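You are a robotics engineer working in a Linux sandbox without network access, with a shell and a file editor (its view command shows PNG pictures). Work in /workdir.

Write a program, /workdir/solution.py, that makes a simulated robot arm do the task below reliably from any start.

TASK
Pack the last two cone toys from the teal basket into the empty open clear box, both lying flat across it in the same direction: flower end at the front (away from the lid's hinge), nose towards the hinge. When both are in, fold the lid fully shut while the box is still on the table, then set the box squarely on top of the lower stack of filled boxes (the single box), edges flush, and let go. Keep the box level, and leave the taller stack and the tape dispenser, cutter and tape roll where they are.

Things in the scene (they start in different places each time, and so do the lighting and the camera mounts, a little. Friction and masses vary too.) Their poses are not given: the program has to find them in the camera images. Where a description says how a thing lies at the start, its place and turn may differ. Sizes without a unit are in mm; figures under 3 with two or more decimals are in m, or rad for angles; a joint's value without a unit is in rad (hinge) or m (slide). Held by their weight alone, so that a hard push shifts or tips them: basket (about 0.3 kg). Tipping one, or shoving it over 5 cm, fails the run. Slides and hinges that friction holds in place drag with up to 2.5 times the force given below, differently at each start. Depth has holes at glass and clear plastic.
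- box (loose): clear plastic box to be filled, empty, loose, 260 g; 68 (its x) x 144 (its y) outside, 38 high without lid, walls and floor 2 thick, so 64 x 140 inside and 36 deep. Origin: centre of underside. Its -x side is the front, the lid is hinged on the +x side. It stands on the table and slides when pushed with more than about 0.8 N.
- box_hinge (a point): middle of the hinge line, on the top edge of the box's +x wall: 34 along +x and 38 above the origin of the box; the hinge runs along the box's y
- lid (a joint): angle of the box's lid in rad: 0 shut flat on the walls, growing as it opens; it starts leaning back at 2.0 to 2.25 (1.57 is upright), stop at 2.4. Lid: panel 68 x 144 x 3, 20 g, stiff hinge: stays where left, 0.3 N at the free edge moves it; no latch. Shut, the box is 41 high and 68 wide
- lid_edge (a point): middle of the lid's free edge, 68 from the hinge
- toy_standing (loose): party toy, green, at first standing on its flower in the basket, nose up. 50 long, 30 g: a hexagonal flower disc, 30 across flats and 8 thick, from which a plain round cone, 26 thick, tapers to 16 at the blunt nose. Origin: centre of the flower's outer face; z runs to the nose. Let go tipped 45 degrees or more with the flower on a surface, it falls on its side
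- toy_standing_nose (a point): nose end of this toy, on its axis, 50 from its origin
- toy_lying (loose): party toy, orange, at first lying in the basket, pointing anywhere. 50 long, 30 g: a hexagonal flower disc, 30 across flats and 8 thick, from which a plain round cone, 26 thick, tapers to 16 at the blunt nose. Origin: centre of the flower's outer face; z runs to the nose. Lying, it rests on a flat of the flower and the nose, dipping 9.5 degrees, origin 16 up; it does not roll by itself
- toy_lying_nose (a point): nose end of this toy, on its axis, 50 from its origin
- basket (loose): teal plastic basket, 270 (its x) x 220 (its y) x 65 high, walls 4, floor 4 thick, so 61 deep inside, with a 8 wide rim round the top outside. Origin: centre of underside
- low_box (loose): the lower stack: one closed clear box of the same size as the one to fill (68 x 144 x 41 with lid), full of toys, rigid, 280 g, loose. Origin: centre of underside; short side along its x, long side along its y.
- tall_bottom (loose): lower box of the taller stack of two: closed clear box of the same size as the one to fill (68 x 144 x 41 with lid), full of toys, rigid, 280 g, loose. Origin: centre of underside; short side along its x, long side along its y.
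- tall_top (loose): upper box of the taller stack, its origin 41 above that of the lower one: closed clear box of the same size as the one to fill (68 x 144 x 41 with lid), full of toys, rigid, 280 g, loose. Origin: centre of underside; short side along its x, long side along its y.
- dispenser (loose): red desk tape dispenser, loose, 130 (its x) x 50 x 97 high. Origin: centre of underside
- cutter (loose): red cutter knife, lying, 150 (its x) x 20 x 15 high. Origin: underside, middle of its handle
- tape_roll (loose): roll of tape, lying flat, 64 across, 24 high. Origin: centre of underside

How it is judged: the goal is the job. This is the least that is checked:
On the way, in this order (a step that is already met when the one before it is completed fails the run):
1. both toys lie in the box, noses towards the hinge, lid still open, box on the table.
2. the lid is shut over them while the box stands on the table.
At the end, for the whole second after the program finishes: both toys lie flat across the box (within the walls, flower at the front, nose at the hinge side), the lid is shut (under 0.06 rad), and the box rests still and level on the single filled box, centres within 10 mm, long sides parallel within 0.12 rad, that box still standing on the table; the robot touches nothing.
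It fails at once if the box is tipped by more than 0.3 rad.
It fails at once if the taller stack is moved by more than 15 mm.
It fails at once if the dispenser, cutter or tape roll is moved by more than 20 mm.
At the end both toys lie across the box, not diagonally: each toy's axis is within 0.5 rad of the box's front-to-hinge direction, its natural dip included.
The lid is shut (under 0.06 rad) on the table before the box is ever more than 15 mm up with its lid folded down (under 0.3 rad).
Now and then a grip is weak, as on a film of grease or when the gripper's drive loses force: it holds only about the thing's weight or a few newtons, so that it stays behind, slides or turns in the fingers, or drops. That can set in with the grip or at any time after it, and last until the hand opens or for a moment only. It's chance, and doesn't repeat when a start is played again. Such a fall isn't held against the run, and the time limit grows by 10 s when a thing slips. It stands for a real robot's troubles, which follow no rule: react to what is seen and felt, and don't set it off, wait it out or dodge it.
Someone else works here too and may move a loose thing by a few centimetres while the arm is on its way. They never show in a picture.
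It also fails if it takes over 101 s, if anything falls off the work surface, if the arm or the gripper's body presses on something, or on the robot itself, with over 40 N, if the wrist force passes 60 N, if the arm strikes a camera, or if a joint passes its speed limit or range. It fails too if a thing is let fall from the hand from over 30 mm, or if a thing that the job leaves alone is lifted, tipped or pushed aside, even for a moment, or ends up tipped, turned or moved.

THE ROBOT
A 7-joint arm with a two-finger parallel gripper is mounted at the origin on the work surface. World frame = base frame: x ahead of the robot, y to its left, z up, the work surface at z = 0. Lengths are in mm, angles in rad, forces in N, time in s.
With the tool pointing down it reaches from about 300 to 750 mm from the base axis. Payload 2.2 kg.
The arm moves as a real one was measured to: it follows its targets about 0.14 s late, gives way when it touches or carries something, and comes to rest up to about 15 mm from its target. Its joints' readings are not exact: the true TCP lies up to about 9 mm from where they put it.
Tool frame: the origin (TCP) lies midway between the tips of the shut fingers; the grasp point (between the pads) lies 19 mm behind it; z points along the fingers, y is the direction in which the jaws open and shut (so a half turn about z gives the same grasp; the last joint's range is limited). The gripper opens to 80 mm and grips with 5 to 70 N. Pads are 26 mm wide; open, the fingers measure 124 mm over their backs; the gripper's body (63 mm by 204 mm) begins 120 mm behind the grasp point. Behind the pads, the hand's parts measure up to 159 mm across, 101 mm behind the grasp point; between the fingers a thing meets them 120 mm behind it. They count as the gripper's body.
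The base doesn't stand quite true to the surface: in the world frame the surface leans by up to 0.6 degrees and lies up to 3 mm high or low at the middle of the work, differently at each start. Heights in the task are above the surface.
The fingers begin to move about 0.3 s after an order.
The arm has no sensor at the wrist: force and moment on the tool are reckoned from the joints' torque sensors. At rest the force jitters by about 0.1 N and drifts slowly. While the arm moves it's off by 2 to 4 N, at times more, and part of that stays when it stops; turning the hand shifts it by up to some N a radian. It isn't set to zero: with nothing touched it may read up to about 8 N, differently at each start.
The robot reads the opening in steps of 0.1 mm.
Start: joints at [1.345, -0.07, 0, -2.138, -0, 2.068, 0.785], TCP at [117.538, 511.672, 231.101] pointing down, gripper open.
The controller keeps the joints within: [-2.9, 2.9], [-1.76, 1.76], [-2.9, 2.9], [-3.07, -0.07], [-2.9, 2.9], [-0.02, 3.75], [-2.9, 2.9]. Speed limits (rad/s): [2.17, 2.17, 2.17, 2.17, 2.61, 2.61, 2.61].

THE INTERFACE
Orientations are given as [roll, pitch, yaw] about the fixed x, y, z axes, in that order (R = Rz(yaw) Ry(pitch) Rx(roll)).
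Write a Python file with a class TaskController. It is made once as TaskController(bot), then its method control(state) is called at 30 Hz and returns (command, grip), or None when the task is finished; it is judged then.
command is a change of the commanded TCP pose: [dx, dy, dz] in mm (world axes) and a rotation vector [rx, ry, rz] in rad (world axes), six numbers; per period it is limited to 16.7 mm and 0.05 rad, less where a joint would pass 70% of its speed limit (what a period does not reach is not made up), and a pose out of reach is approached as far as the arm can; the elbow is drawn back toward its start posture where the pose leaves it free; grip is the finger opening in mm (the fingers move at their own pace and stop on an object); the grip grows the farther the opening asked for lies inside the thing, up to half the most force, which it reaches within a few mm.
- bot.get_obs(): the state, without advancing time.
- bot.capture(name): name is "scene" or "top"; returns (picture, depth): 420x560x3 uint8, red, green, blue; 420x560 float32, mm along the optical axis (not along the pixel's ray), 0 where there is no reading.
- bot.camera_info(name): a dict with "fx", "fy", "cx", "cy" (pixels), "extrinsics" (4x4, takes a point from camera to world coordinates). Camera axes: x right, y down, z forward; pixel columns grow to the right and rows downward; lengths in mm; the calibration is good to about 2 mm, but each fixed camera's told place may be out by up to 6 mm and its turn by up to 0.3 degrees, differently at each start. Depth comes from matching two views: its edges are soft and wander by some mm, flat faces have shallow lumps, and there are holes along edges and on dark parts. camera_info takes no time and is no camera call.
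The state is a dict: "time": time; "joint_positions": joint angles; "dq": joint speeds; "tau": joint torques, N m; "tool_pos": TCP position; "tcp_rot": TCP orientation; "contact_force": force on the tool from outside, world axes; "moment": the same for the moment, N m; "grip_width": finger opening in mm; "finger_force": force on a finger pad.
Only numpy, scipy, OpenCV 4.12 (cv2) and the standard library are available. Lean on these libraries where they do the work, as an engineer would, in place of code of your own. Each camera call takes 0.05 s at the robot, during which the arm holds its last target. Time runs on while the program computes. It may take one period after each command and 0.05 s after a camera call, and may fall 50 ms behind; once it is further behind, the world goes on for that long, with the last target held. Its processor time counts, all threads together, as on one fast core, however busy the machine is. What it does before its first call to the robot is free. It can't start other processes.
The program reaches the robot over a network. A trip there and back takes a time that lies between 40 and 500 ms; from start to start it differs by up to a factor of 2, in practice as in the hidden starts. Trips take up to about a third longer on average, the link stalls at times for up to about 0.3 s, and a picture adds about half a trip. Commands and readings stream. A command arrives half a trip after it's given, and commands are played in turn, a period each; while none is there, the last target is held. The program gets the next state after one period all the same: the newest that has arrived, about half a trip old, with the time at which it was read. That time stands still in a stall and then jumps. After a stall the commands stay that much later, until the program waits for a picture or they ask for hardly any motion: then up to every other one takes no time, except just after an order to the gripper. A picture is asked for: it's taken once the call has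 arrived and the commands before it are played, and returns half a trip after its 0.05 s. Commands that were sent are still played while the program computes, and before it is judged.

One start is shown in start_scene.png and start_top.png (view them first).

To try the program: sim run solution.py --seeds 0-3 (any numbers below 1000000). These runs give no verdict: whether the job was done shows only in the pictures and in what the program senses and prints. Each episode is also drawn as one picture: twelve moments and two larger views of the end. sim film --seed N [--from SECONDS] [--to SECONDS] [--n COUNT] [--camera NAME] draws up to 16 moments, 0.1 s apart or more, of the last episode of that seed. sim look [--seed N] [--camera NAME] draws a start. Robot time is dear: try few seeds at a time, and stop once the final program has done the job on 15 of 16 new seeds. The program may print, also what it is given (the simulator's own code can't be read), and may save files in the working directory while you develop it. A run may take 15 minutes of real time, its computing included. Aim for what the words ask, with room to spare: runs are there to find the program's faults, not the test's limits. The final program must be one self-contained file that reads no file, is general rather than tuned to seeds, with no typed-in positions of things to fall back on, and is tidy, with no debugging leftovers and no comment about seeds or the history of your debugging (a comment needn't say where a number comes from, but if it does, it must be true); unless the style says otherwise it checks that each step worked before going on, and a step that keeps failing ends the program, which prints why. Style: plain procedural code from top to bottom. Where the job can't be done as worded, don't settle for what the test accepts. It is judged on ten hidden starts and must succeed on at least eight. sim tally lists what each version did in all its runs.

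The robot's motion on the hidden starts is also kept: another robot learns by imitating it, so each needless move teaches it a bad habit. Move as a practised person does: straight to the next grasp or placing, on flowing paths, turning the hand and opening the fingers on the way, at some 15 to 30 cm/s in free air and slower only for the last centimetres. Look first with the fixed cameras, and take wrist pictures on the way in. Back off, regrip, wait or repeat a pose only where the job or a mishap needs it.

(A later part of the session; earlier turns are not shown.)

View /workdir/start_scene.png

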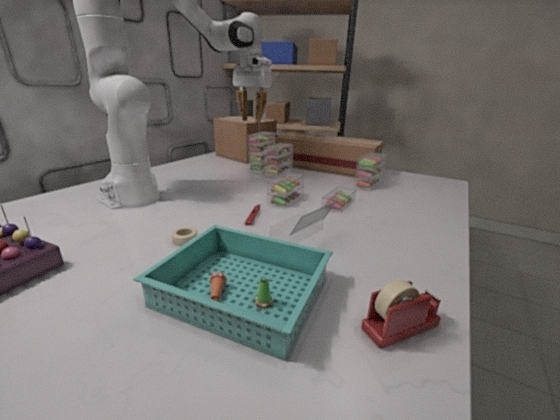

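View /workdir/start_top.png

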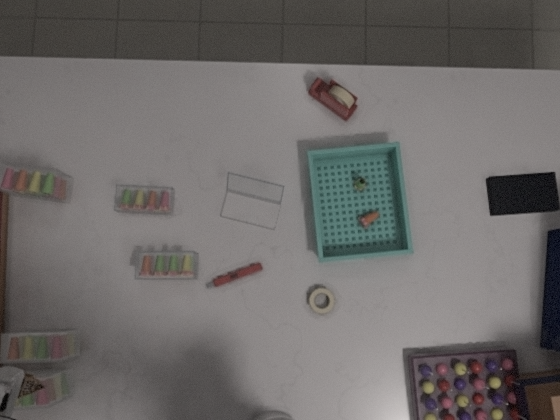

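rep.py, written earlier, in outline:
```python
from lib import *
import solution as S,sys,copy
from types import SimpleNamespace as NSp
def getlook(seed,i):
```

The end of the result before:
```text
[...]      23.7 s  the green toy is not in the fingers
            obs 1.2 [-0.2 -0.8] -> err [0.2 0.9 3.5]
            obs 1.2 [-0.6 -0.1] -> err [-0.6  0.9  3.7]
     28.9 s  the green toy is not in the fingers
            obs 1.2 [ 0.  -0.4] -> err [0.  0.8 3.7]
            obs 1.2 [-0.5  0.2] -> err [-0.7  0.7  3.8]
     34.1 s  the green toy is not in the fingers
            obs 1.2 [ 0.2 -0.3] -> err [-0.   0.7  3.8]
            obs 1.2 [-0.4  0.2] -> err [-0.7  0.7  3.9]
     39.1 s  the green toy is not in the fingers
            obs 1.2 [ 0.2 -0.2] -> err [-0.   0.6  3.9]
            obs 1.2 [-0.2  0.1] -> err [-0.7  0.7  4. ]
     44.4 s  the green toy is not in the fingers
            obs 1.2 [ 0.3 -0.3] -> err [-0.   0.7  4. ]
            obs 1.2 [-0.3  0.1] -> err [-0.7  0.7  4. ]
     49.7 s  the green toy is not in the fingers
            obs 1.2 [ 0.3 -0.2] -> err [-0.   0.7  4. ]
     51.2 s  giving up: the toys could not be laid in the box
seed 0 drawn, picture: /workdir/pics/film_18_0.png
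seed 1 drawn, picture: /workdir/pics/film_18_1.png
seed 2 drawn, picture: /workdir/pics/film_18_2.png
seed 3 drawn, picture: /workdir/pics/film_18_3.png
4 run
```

```bash
cd /workdir; wc -l solution.py; grep -n "^def " solution.py | awk '{print $2}' | cut -d'(' -f1 | sort | uniq -d; ls -la logs; sim film --seed 3 --from 15 --to 19 --n 12; python3 show.py 1 o
```

View /workdir/v.png

View /workdir/v2.png

```text
1209 solution.py
total 238276
drwxr-xr-x 2 agent agent     4096 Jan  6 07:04 .
drwxr-xr-x 5 agent agent     4096 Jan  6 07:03 ..
-rw-r--r-- 1 agent agent 67108864 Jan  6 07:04 3616_23.pkl
-rw-r--r-- 1 agent agent 40924021 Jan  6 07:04 s0.pkl
-rw-r--r-- 1 agent agent 47560740 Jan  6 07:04 s1.pkl
-rw-r--r-- 1 agent agent 40897929 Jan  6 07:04 s2.pkl
-rw-r--r-- 1 agent agent 47486910 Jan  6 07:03 sold0.pkl
picture: /workdir/pics/part_0_3.png
delay 6
```

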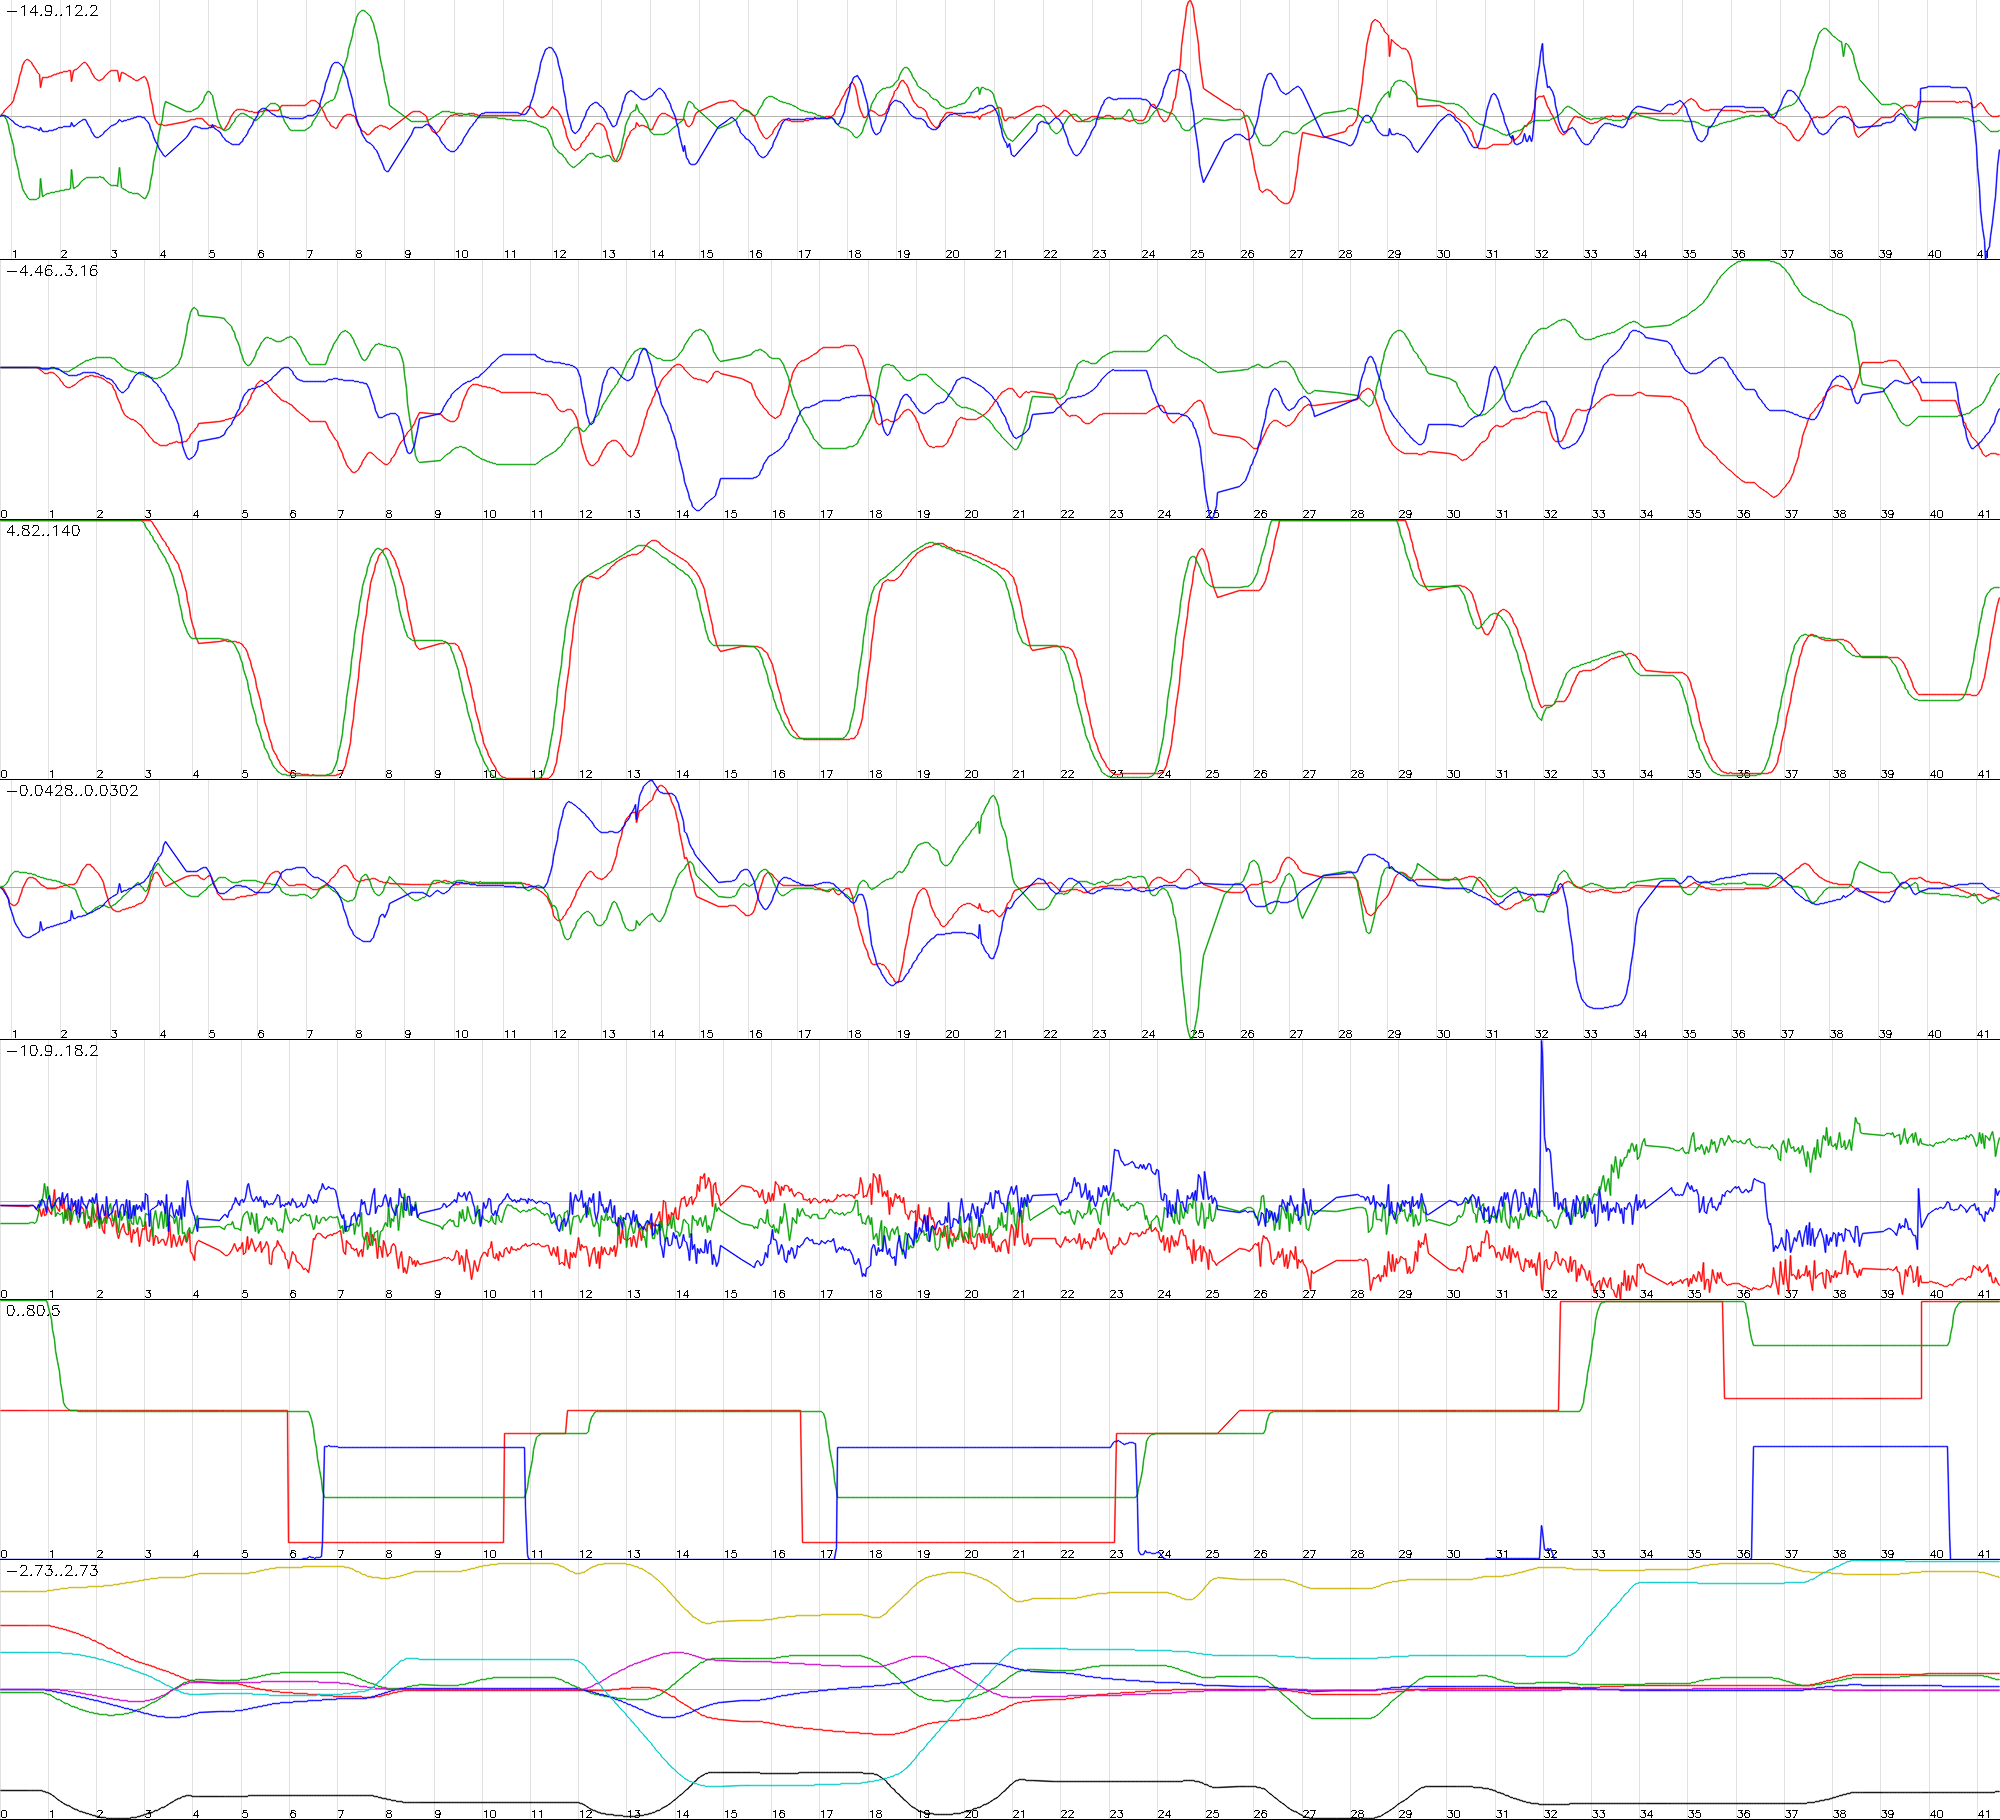

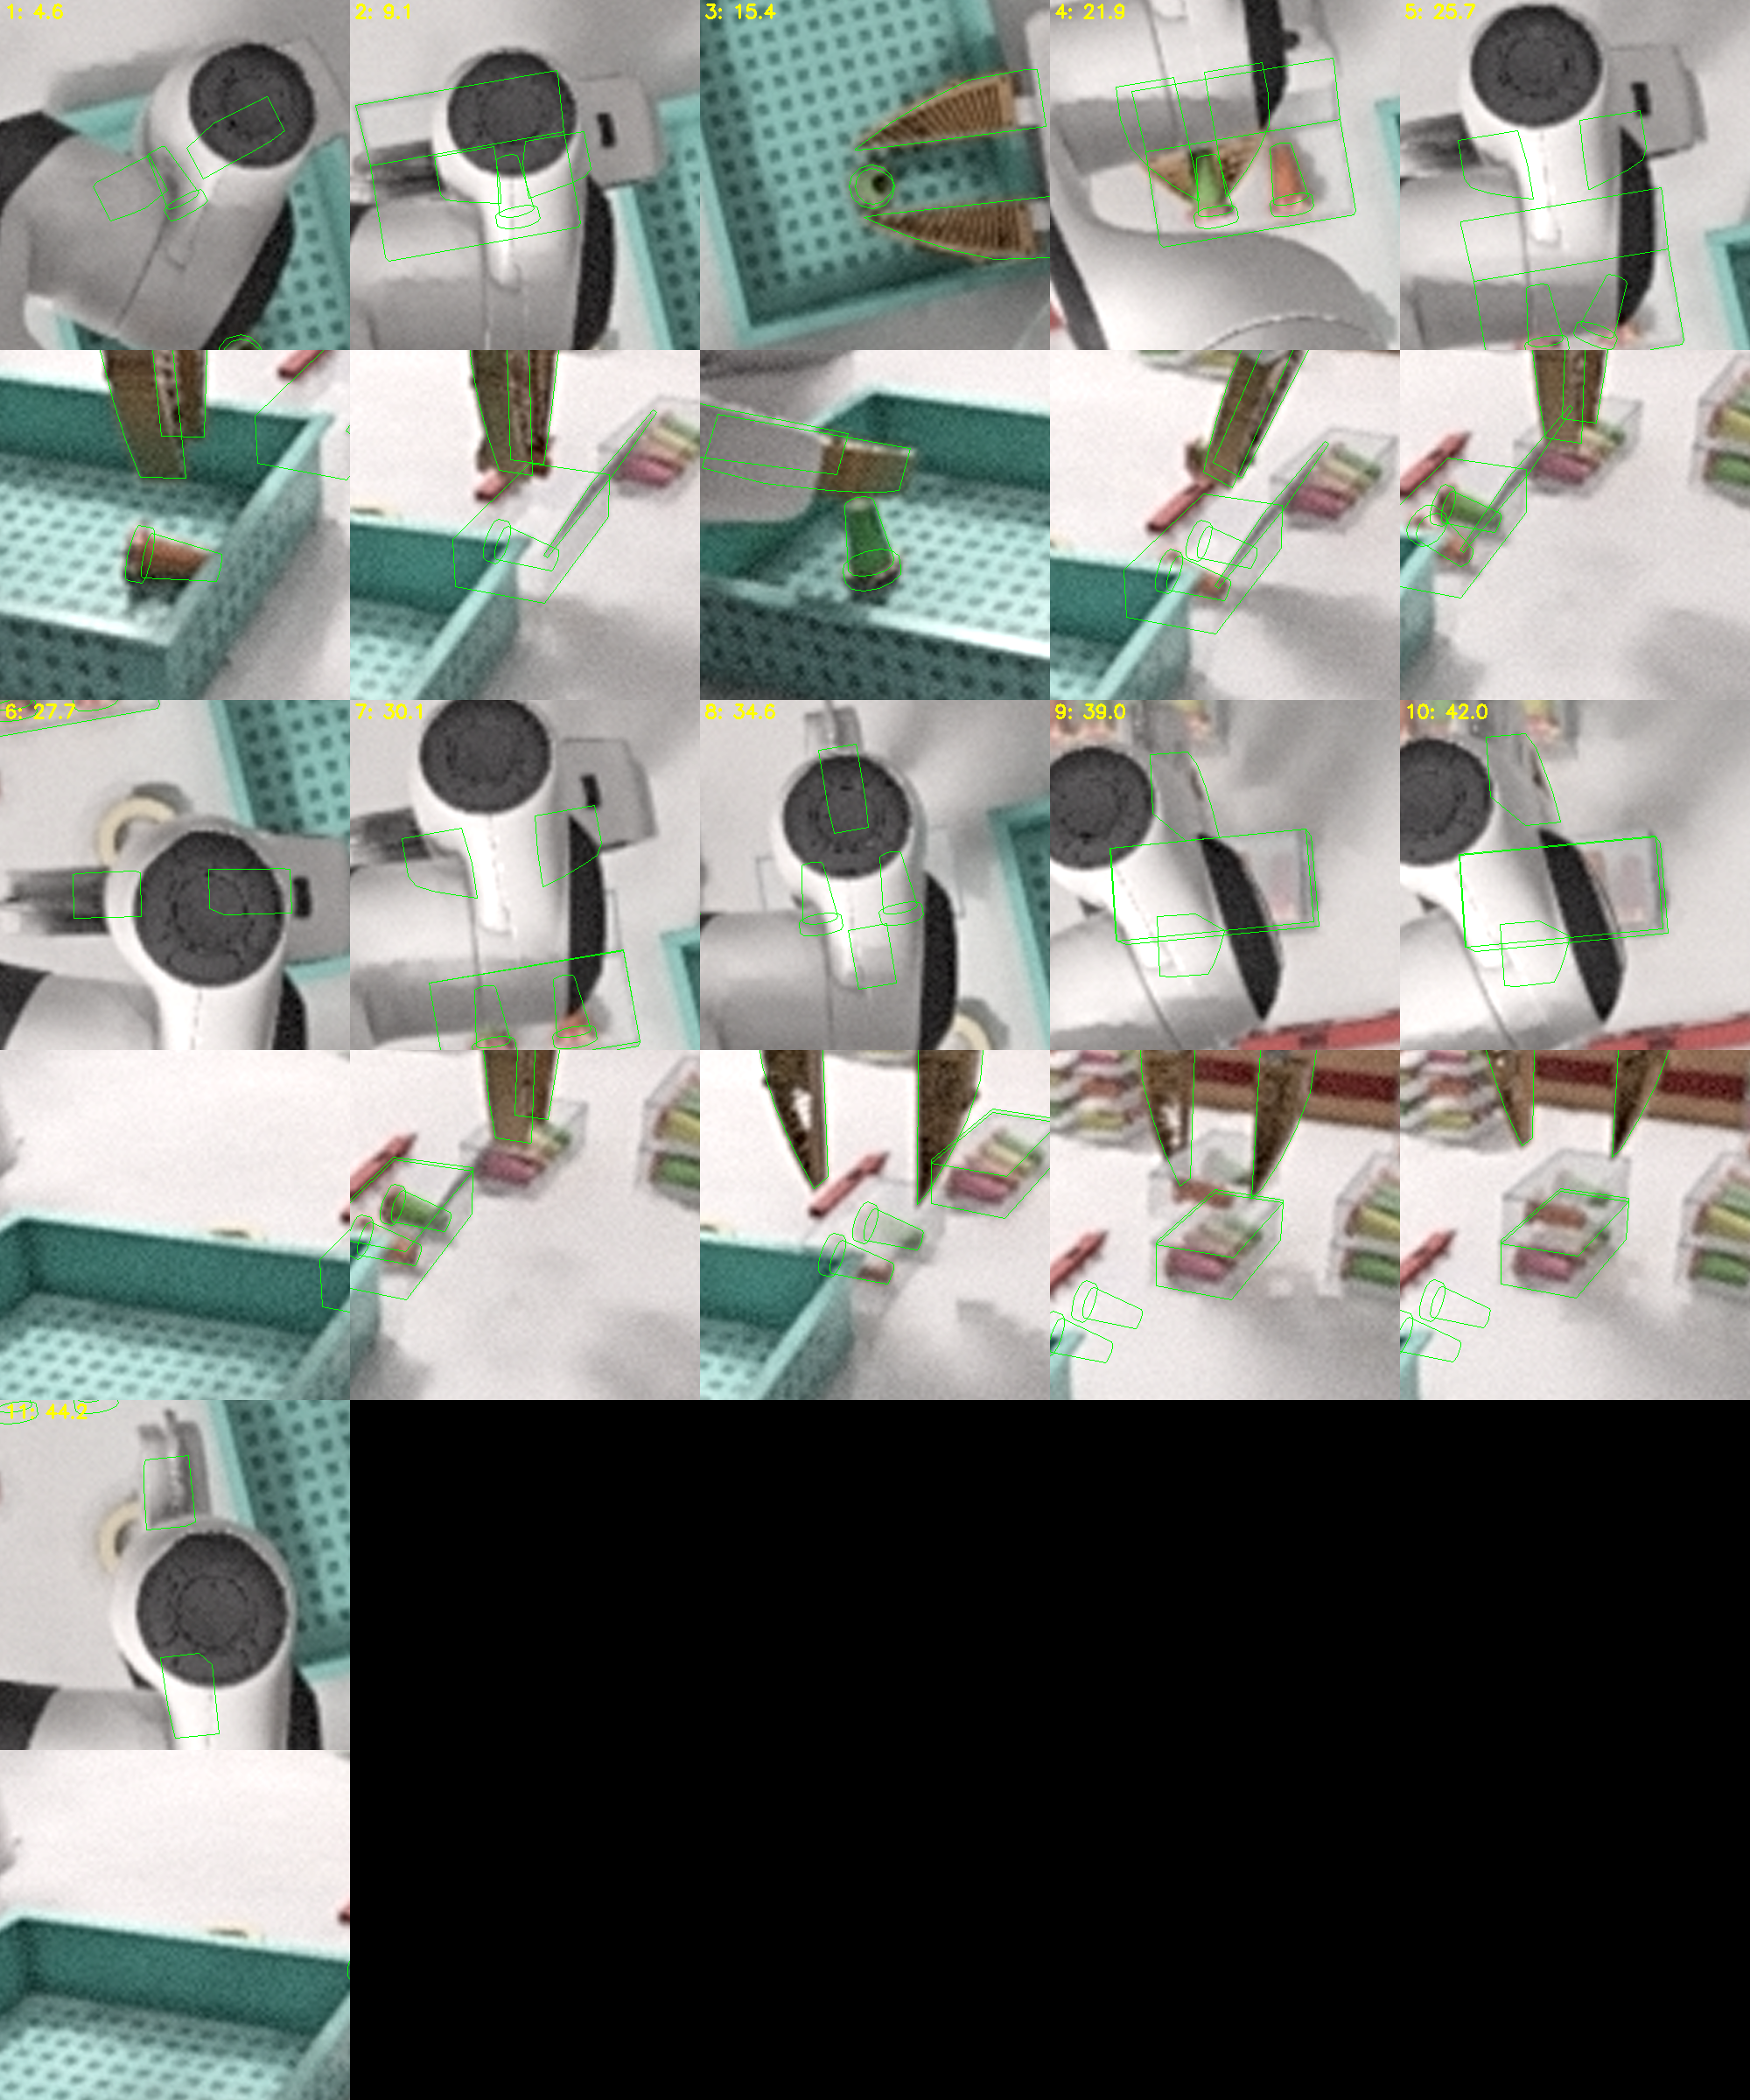

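View /workdir/pics/part_0_3.png

```bash
cd /workdir; rm logs/3616*; python3 rep.py 1:1 1:3 1:4 1:5 1:6 1:7; grep -n "^def " solution.py | tr '\n' ' ' | sed 's/def //g; s/([^)]*)//g'
```

View /workdir/v.png

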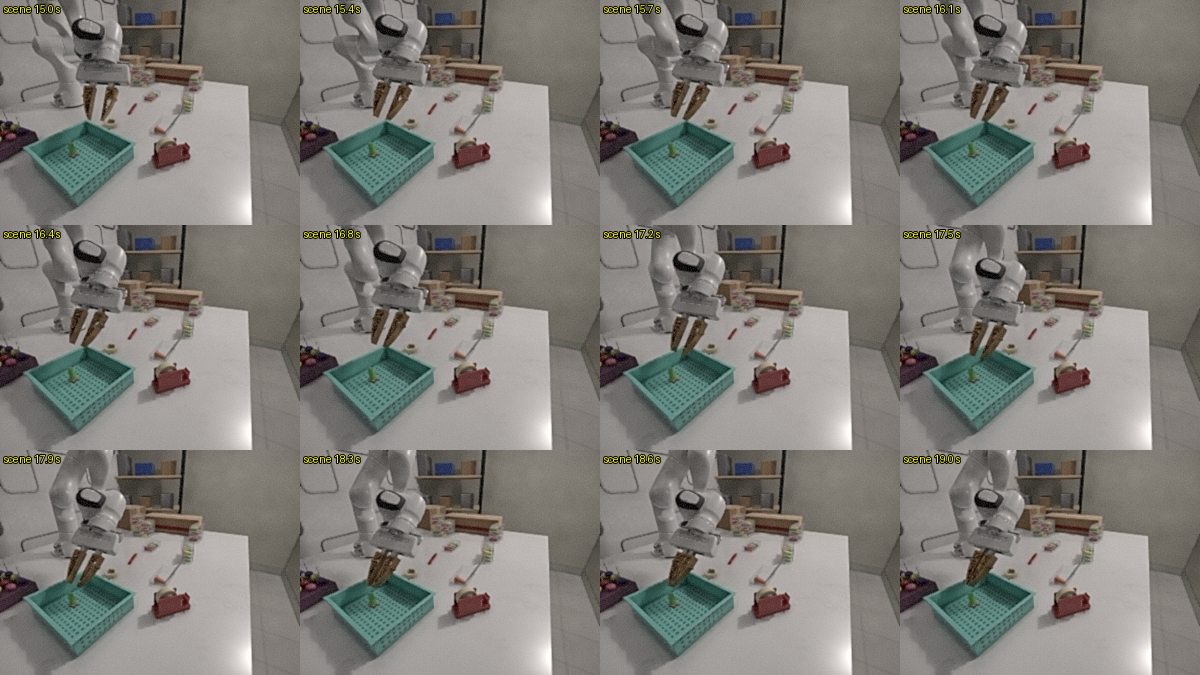

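```text
1:1 True [ 0.07 -0.35  0.   -0.  ]
   orange True (array([ -16.23, -214.9 ]), np.float64(0.28), False)
   green True (array([-151.1 , -239.59]), np.float64(-0.15), True)
1:3 True [-0.27  1.22 -0.01 -0.01]
   orange True (array([ -0.5 , -27.11]), np.float64(0.01), False)
   green True (array([-151.04, -239.51]), np.float64(-0.15), True)
1:4 True [ 0.08 -0.04 -0.   -0.  ]
   orange True (array([ -0.75, -26.52]), np.float64(0.03), False)
   green False (array([-150.49, -239.86]), np.float64(-0.15), True)
1:5 True [0.15 1.06 0.   0.  ]
   orange True (array([ -0.51, -19.05]), np.float64(-0.52), False)
   green False (array([-0.26, 27.91]), np.float64(-0.0), False)
1:6 True [-0.13  0.42  0.01  0.  ]
   orange True (array([ -1.17, -25.9 ]), np.float64(-0.03), False)
   green True (array([ 0.93, 32.5 ]), np.float64(0.0), False)
1:7 True [ 0.09 -0.31 -0.    0.  ]
   orange False (array([ -1.09, -26.12]), np.float64(0.01), False)
   green False (array([ 1.04, 33.26]), np.float64(-0.01), False)
63:note: 69:wrap: 73:turn_z: 78:turn_y: 83:hand_axes: 87:rotation_between: 91:placed: 96:local: 101:cuboid: 105:circle: 118:box_solid: 123:stack_solid: 127:toy_solid: 134:finger_solid: 142:kinematics: 155:jacobian_at: 160:follow: 169:joint_path: 176:joint_time: 181:error_rows: 188:arm_error: 192:true_tcp: 196:update_error: 209:project: 214:backproject: 220:sight_axes: 228:level_camera: 250:make_view: 263:grown: 267:silhouette: 275:depth_of: 279:blobs: 288:evidence: 293:mismatch: 306:cost_of: 310:fit: 327:edge_band: 334:hole_evidence: 344:track_clear: 362:rectangle_pose: 369:stack_solids: 373:find_stacks: 389:find_open_box: 406:look_at_box: 413:find_box_again: 425:look_at_shut_box: 435:look_at_low_box: 445:seen_fingers: 450:not_toys: 456:toy_evidence: 477:spot_toy: 492:floor_at: 498:is_hidden: 506:look_at_toy: 534:is_packed: 543:look_at_cap: 565:look_at_fingers: 592:take_pictures: 596:look): 610:basket_rim: 615:align_scene_camera: 633:survey: 671:take_up_drift: 686:step: 716:dwell: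 721:spaced: 731:move: 750:here: 756:at_height: 760:travel: 776:touch_test: 787:stay: 795:lower: 812:set_fingers: 825:within_reach: 830:best_yaw: 844:clear_view: 853:stack_points: 858:obstacles: 868:clearance: 878:standing_grasp: 884:choose_side: 901:plan_grasp: 913:find_again: 929:recover_toy: 943:pick_toy: 972:slot_pose: 986:place_toy: 1012:pack_toys: 1036:lid_sweep: 1056:box_grasp: 1061:shut_lid: 1093:carrying_height: 1105:carry_box: 1139:find_shut_box: 1152:stack_box: 1182:run:
```

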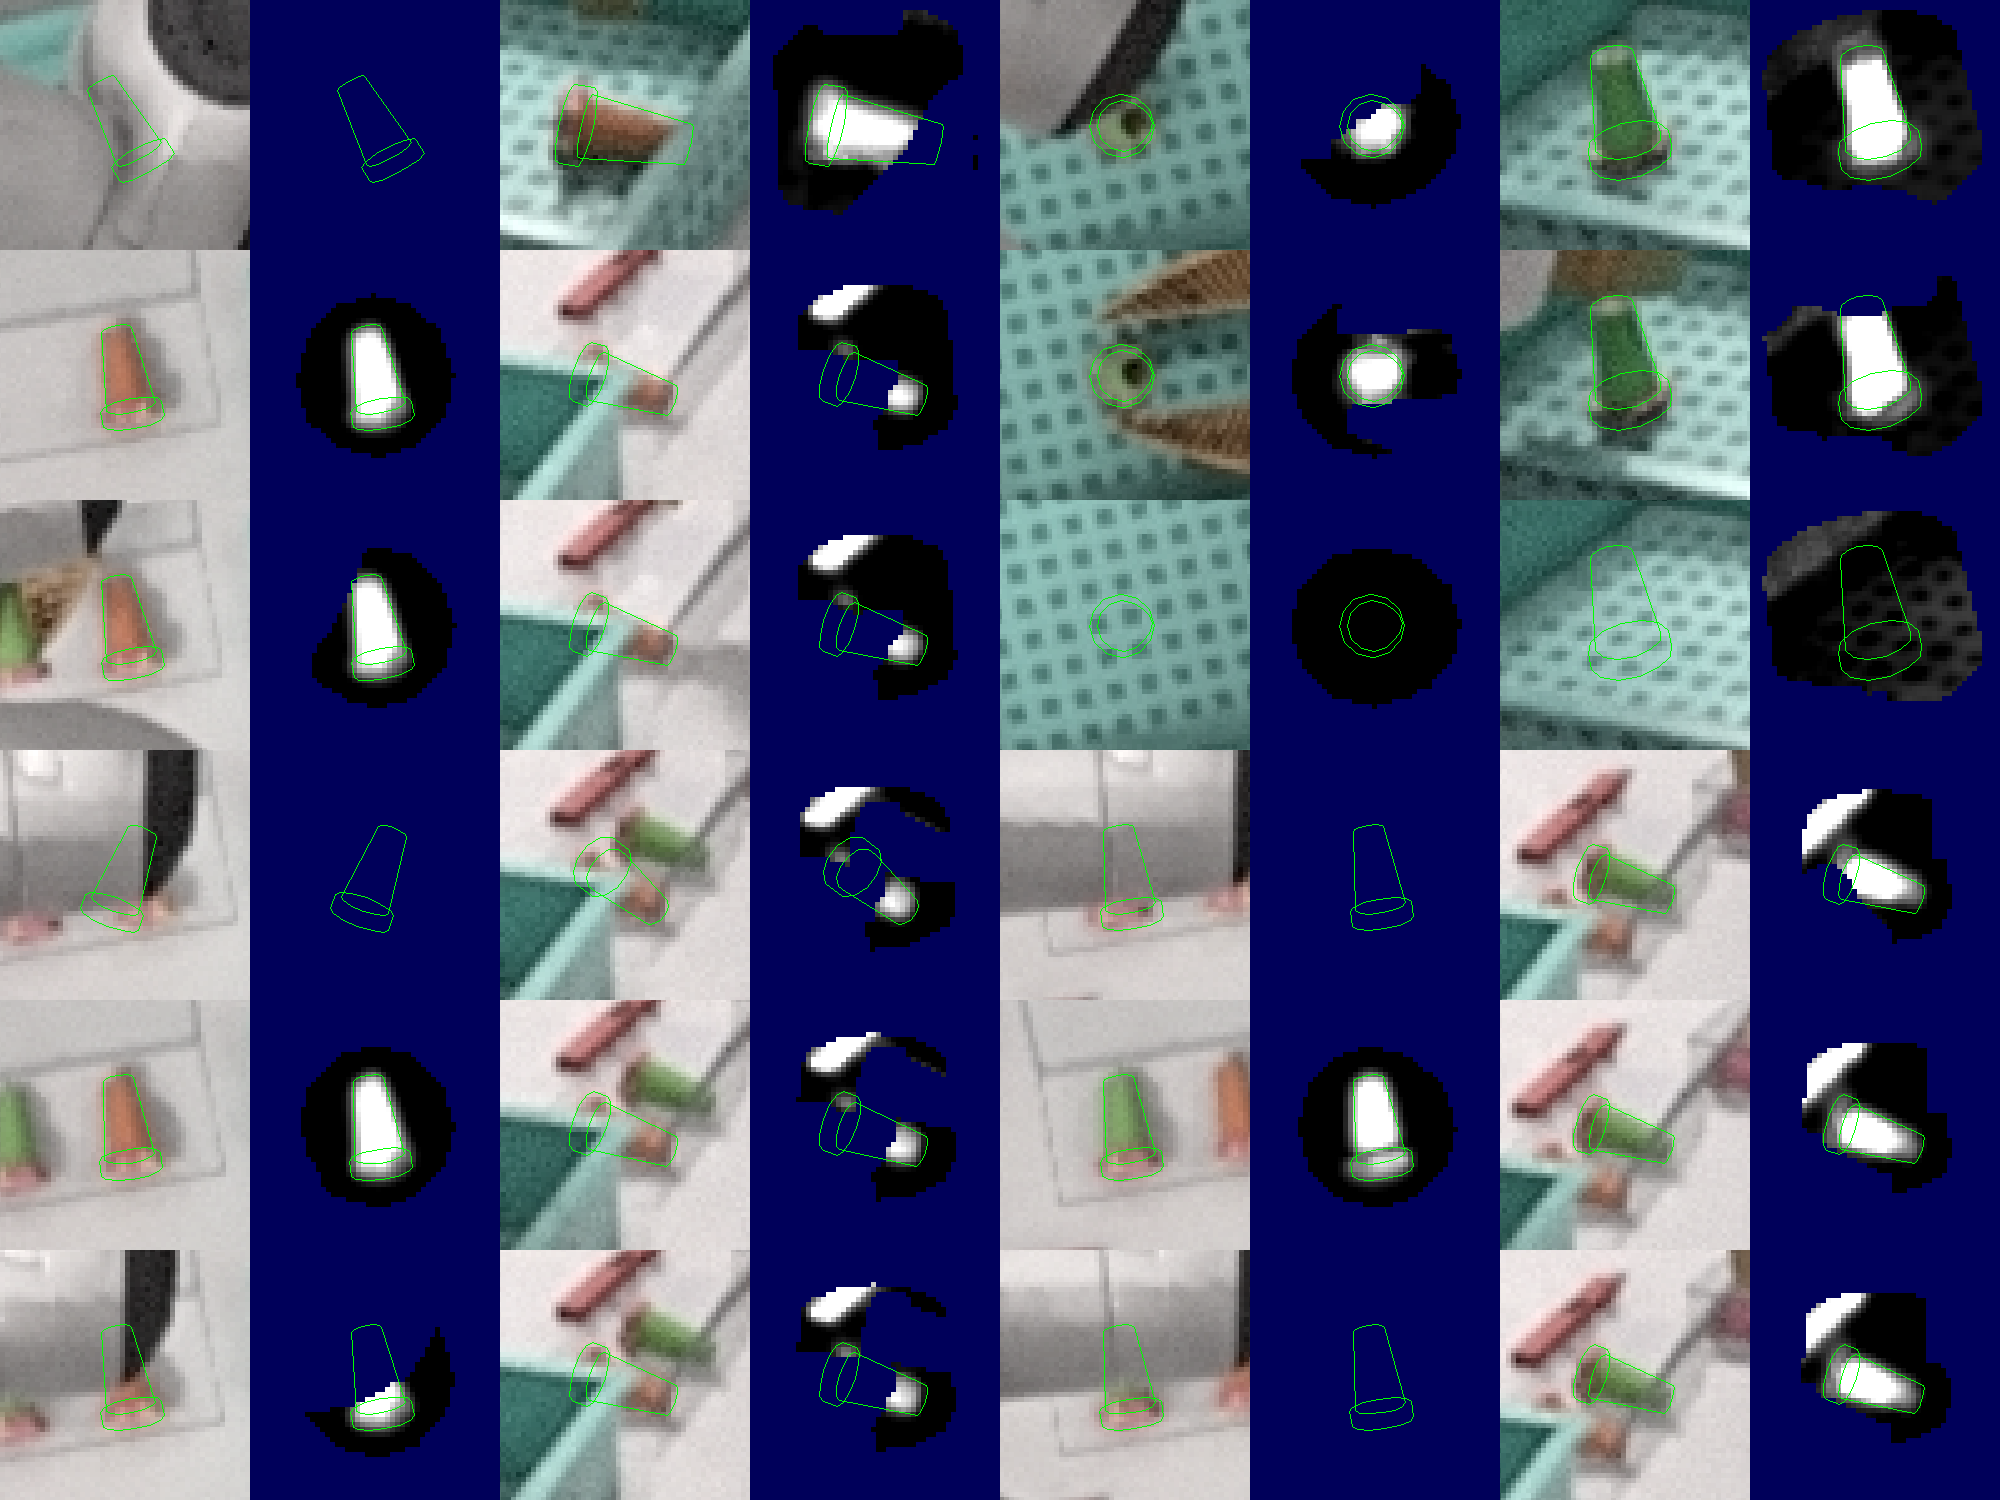

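```bash
cd /workdir; cat > a6.py <<'E'
from rep import *
rig,views,s=getlook(2,3)
rig.box=np.array([641.8,-36,.04,2.13]);toy=rig.toys[1];toy.pose=np.array([415,-322,0.])
rig.pose=np.array([640,-64,6,.04,0]);rig.joints=rig.home
rig.joints=S.joint_path(rig,np.linspace(np.r_[117,511,231,1.34,0],rig.pose,200),2)[-1];print(rig.joints)
for yaw in np.arange(-1.8,1.81,.3)+.04:
    g=S.standing_grasp(toy,yaw);P=np.vstack([np.linspace(rig.pose,g,14),g]);Q=S.joint_path(rig,P,5)
    sv=[np.linalg.svd(S.jacobian_at(*[S.kinematics(q)[i] for i in (0,2,3)]))[1][-1] for q in Q]
    print(round(yaw,2),Q[-1],'t %.2f'%S.joint_time(Q).sum(),'sv %.3f %.3f'%(min(sv),sv[-1]),'m %.2f'%np.minimum(Q-S.JOINT_MIN,S.JOINT_MAX-Q).min())
for seed in (0,1,2):
    L=pickle.load(open('logs/s%s.pkl'%seed,'rb'))
    for s,r in L['looks'][1:6]:
        o=[]
        for x in s:
            q=x[2]['joint_positions'];tcp,ax,og,d=S.kinematics(q);c=tcp-384*ax[:,2];o.append((c,S.jacobian_at(c,og,d)[:3]@x[2]['dq']*1000,tcp))
        print(seed,s[0][2]['time'],o[0][1],o[1][1],o[1][0]-o[0][0],o[1][2]-o[0][2])
E
python3 a6.py
```

```text
[-0.01  0.58 -0.09 -1.85  0.08  2.42  0.6 ]
-1.76 [ 1.07  1.27 -1.13 -2.43  0.39  2.76  2.32] t 2.19 sv 0.098 0.217 m 0.44
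-1.46 [ 1.06  1.24 -0.98 -2.56  0.89  3.18  1.77] t 2.09 sv 0.094 0.130 m 0.22
-1.16 [ 0.33  0.79 -0.46 -2.64  0.83  4.    1.25] t 1.56 sv 0.094 0.139 m -0.27
-0.86 [-0.36  0.73 -0.09 -2.72  0.34  4.4   0.97] t 1.76 sv 0.095 0.183 m -0.66
-0.56 [-1.03  0.75  0.25 -2.73 -0.15  4.43  0.53] t 2.03 sv 0.092 0.183 m -0.68
-0.26 [-1.77  0.88  0.65 -2.72 -0.53  4.03  0.07] t 2.32 sv 0.088 0.152 m -0.29
0.04 [-2.32  1.16  1.02 -2.68 -0.37  3.39 -0.56] t 2.63 sv 0.087 0.178 m 0.19
0.34 [-2.32  1.09  1.15 -2.51  0.17  2.93 -1.12] t 2.62 sv 0.091 0.202 m 0.44
0.64 [-1.96  0.76  0.9  -2.24  0.62  2.42 -1.54] t 2.53 sv 0.099 0.177 m 0.59
0.94 [-1.58  0.72  0.56 -1.98  0.59  2.04 -1.64] t 2.37 sv 0.115 0.179 m 0.66
1.24 [-1.39  0.82  0.43 -1.7   0.44  1.77 -1.68] t 2.49 sv 0.132 0.157 m 0.70
1.54 [-1.23  0.96  0.37 -1.4   0.29  1.51 -1.75] t 2.68 sv 0.123 0.123 m 0.73
1.84 [-1.07  1.12  0.32 -1.07  0.15  1.25 -1.86] t 2.92 sv 0.082 0.082 m 0.64
0 4.6 [ -6.58 -10.97   4.33] [-1.25 -0.8   0.98] [-1.02 -1.57  1.06] [-0.09 -1.44  1.06]
0 11.2333 [-0.46  6.18  0.68] [-0.36 -0.15 -0.33] [-0.08  0.54 -0.01] [-0.07  0.48 -0.01]
0 16.55 [-2.89 -4.53  7.34] [-11.18  -8.37   0.65] [-3.66 -2.76  0.11] [-1.73 -2.59  0.25]
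0 23.3667 [-5.05 13.54 17.21] [-0.2   0.11  3.52] [-0.75  1.84  2.32] [0.64 0.81 1.78]
0 27.4333 [ 2.21 -8.19 -1.87] [ 0.55 -0.61 -0.65] [ 0.25 -0.84 -0.11] [-0.13 -1.11 -0.12]
1 4.3667 [ -6.41 -13.41   8.51] [-2.47 -3.05  4.34] [-1.04 -1.94  1.48] [ 0.15 -1.64  1.48]
1 8.9333 [-3.55 -1.82 14.07] [-1.13 -1.74  5.47] [-0.52  0.02  2.09] [ 1.07 -0.02  2.09]
1 15.175 [-6.07 -7.3  16.85] [-4.91 -2.69  4.96] [-1.64 -1.36  2.55] [ 0.2  -1.17  2.6 ]
1 21.6417 [-3.1  10.84 14.44] [-0.83  2.08  5.1 ] [-0.52  1.7   2.34] [0.81 0.79 1.85]
1 25.4917 [19.7   2.64 24.11] [1.84 0.44 2.96] [1.89 0.07 2.76] [ 1.19 -0.06  2.76]
2 4.5 [ -7.79 -12.98  16.33] [-5.29 -7.77  9.07] [-1.31 -2.05  2.31] [ 0.33 -1.66  2.32]
2 9.9333 [-0.24 13.41  5.52] [-0.55  3.62  2.04] [-0.1   1.52  0.7 ] [0.3  0.91 0.7 ]
2 15.0083 [ 5.53  2.04 16.86] [-7.28 -7.88  5.58] [-0.77 -0.99  1.74] [-0.72 -1.69  0.65]
2 22.0417 [-10.29  -0.33  -0.45] [-3.89  0.43  0.09] [-1.15  0.11  0.2 ] [-1.74 -0.48  0.43]
2 25.8667 [ 0.44  2.83 14.48] [-1.09 -0.83  8.28] [-0.12  0.01  2.14] [-1.06  0.    2.13]
```

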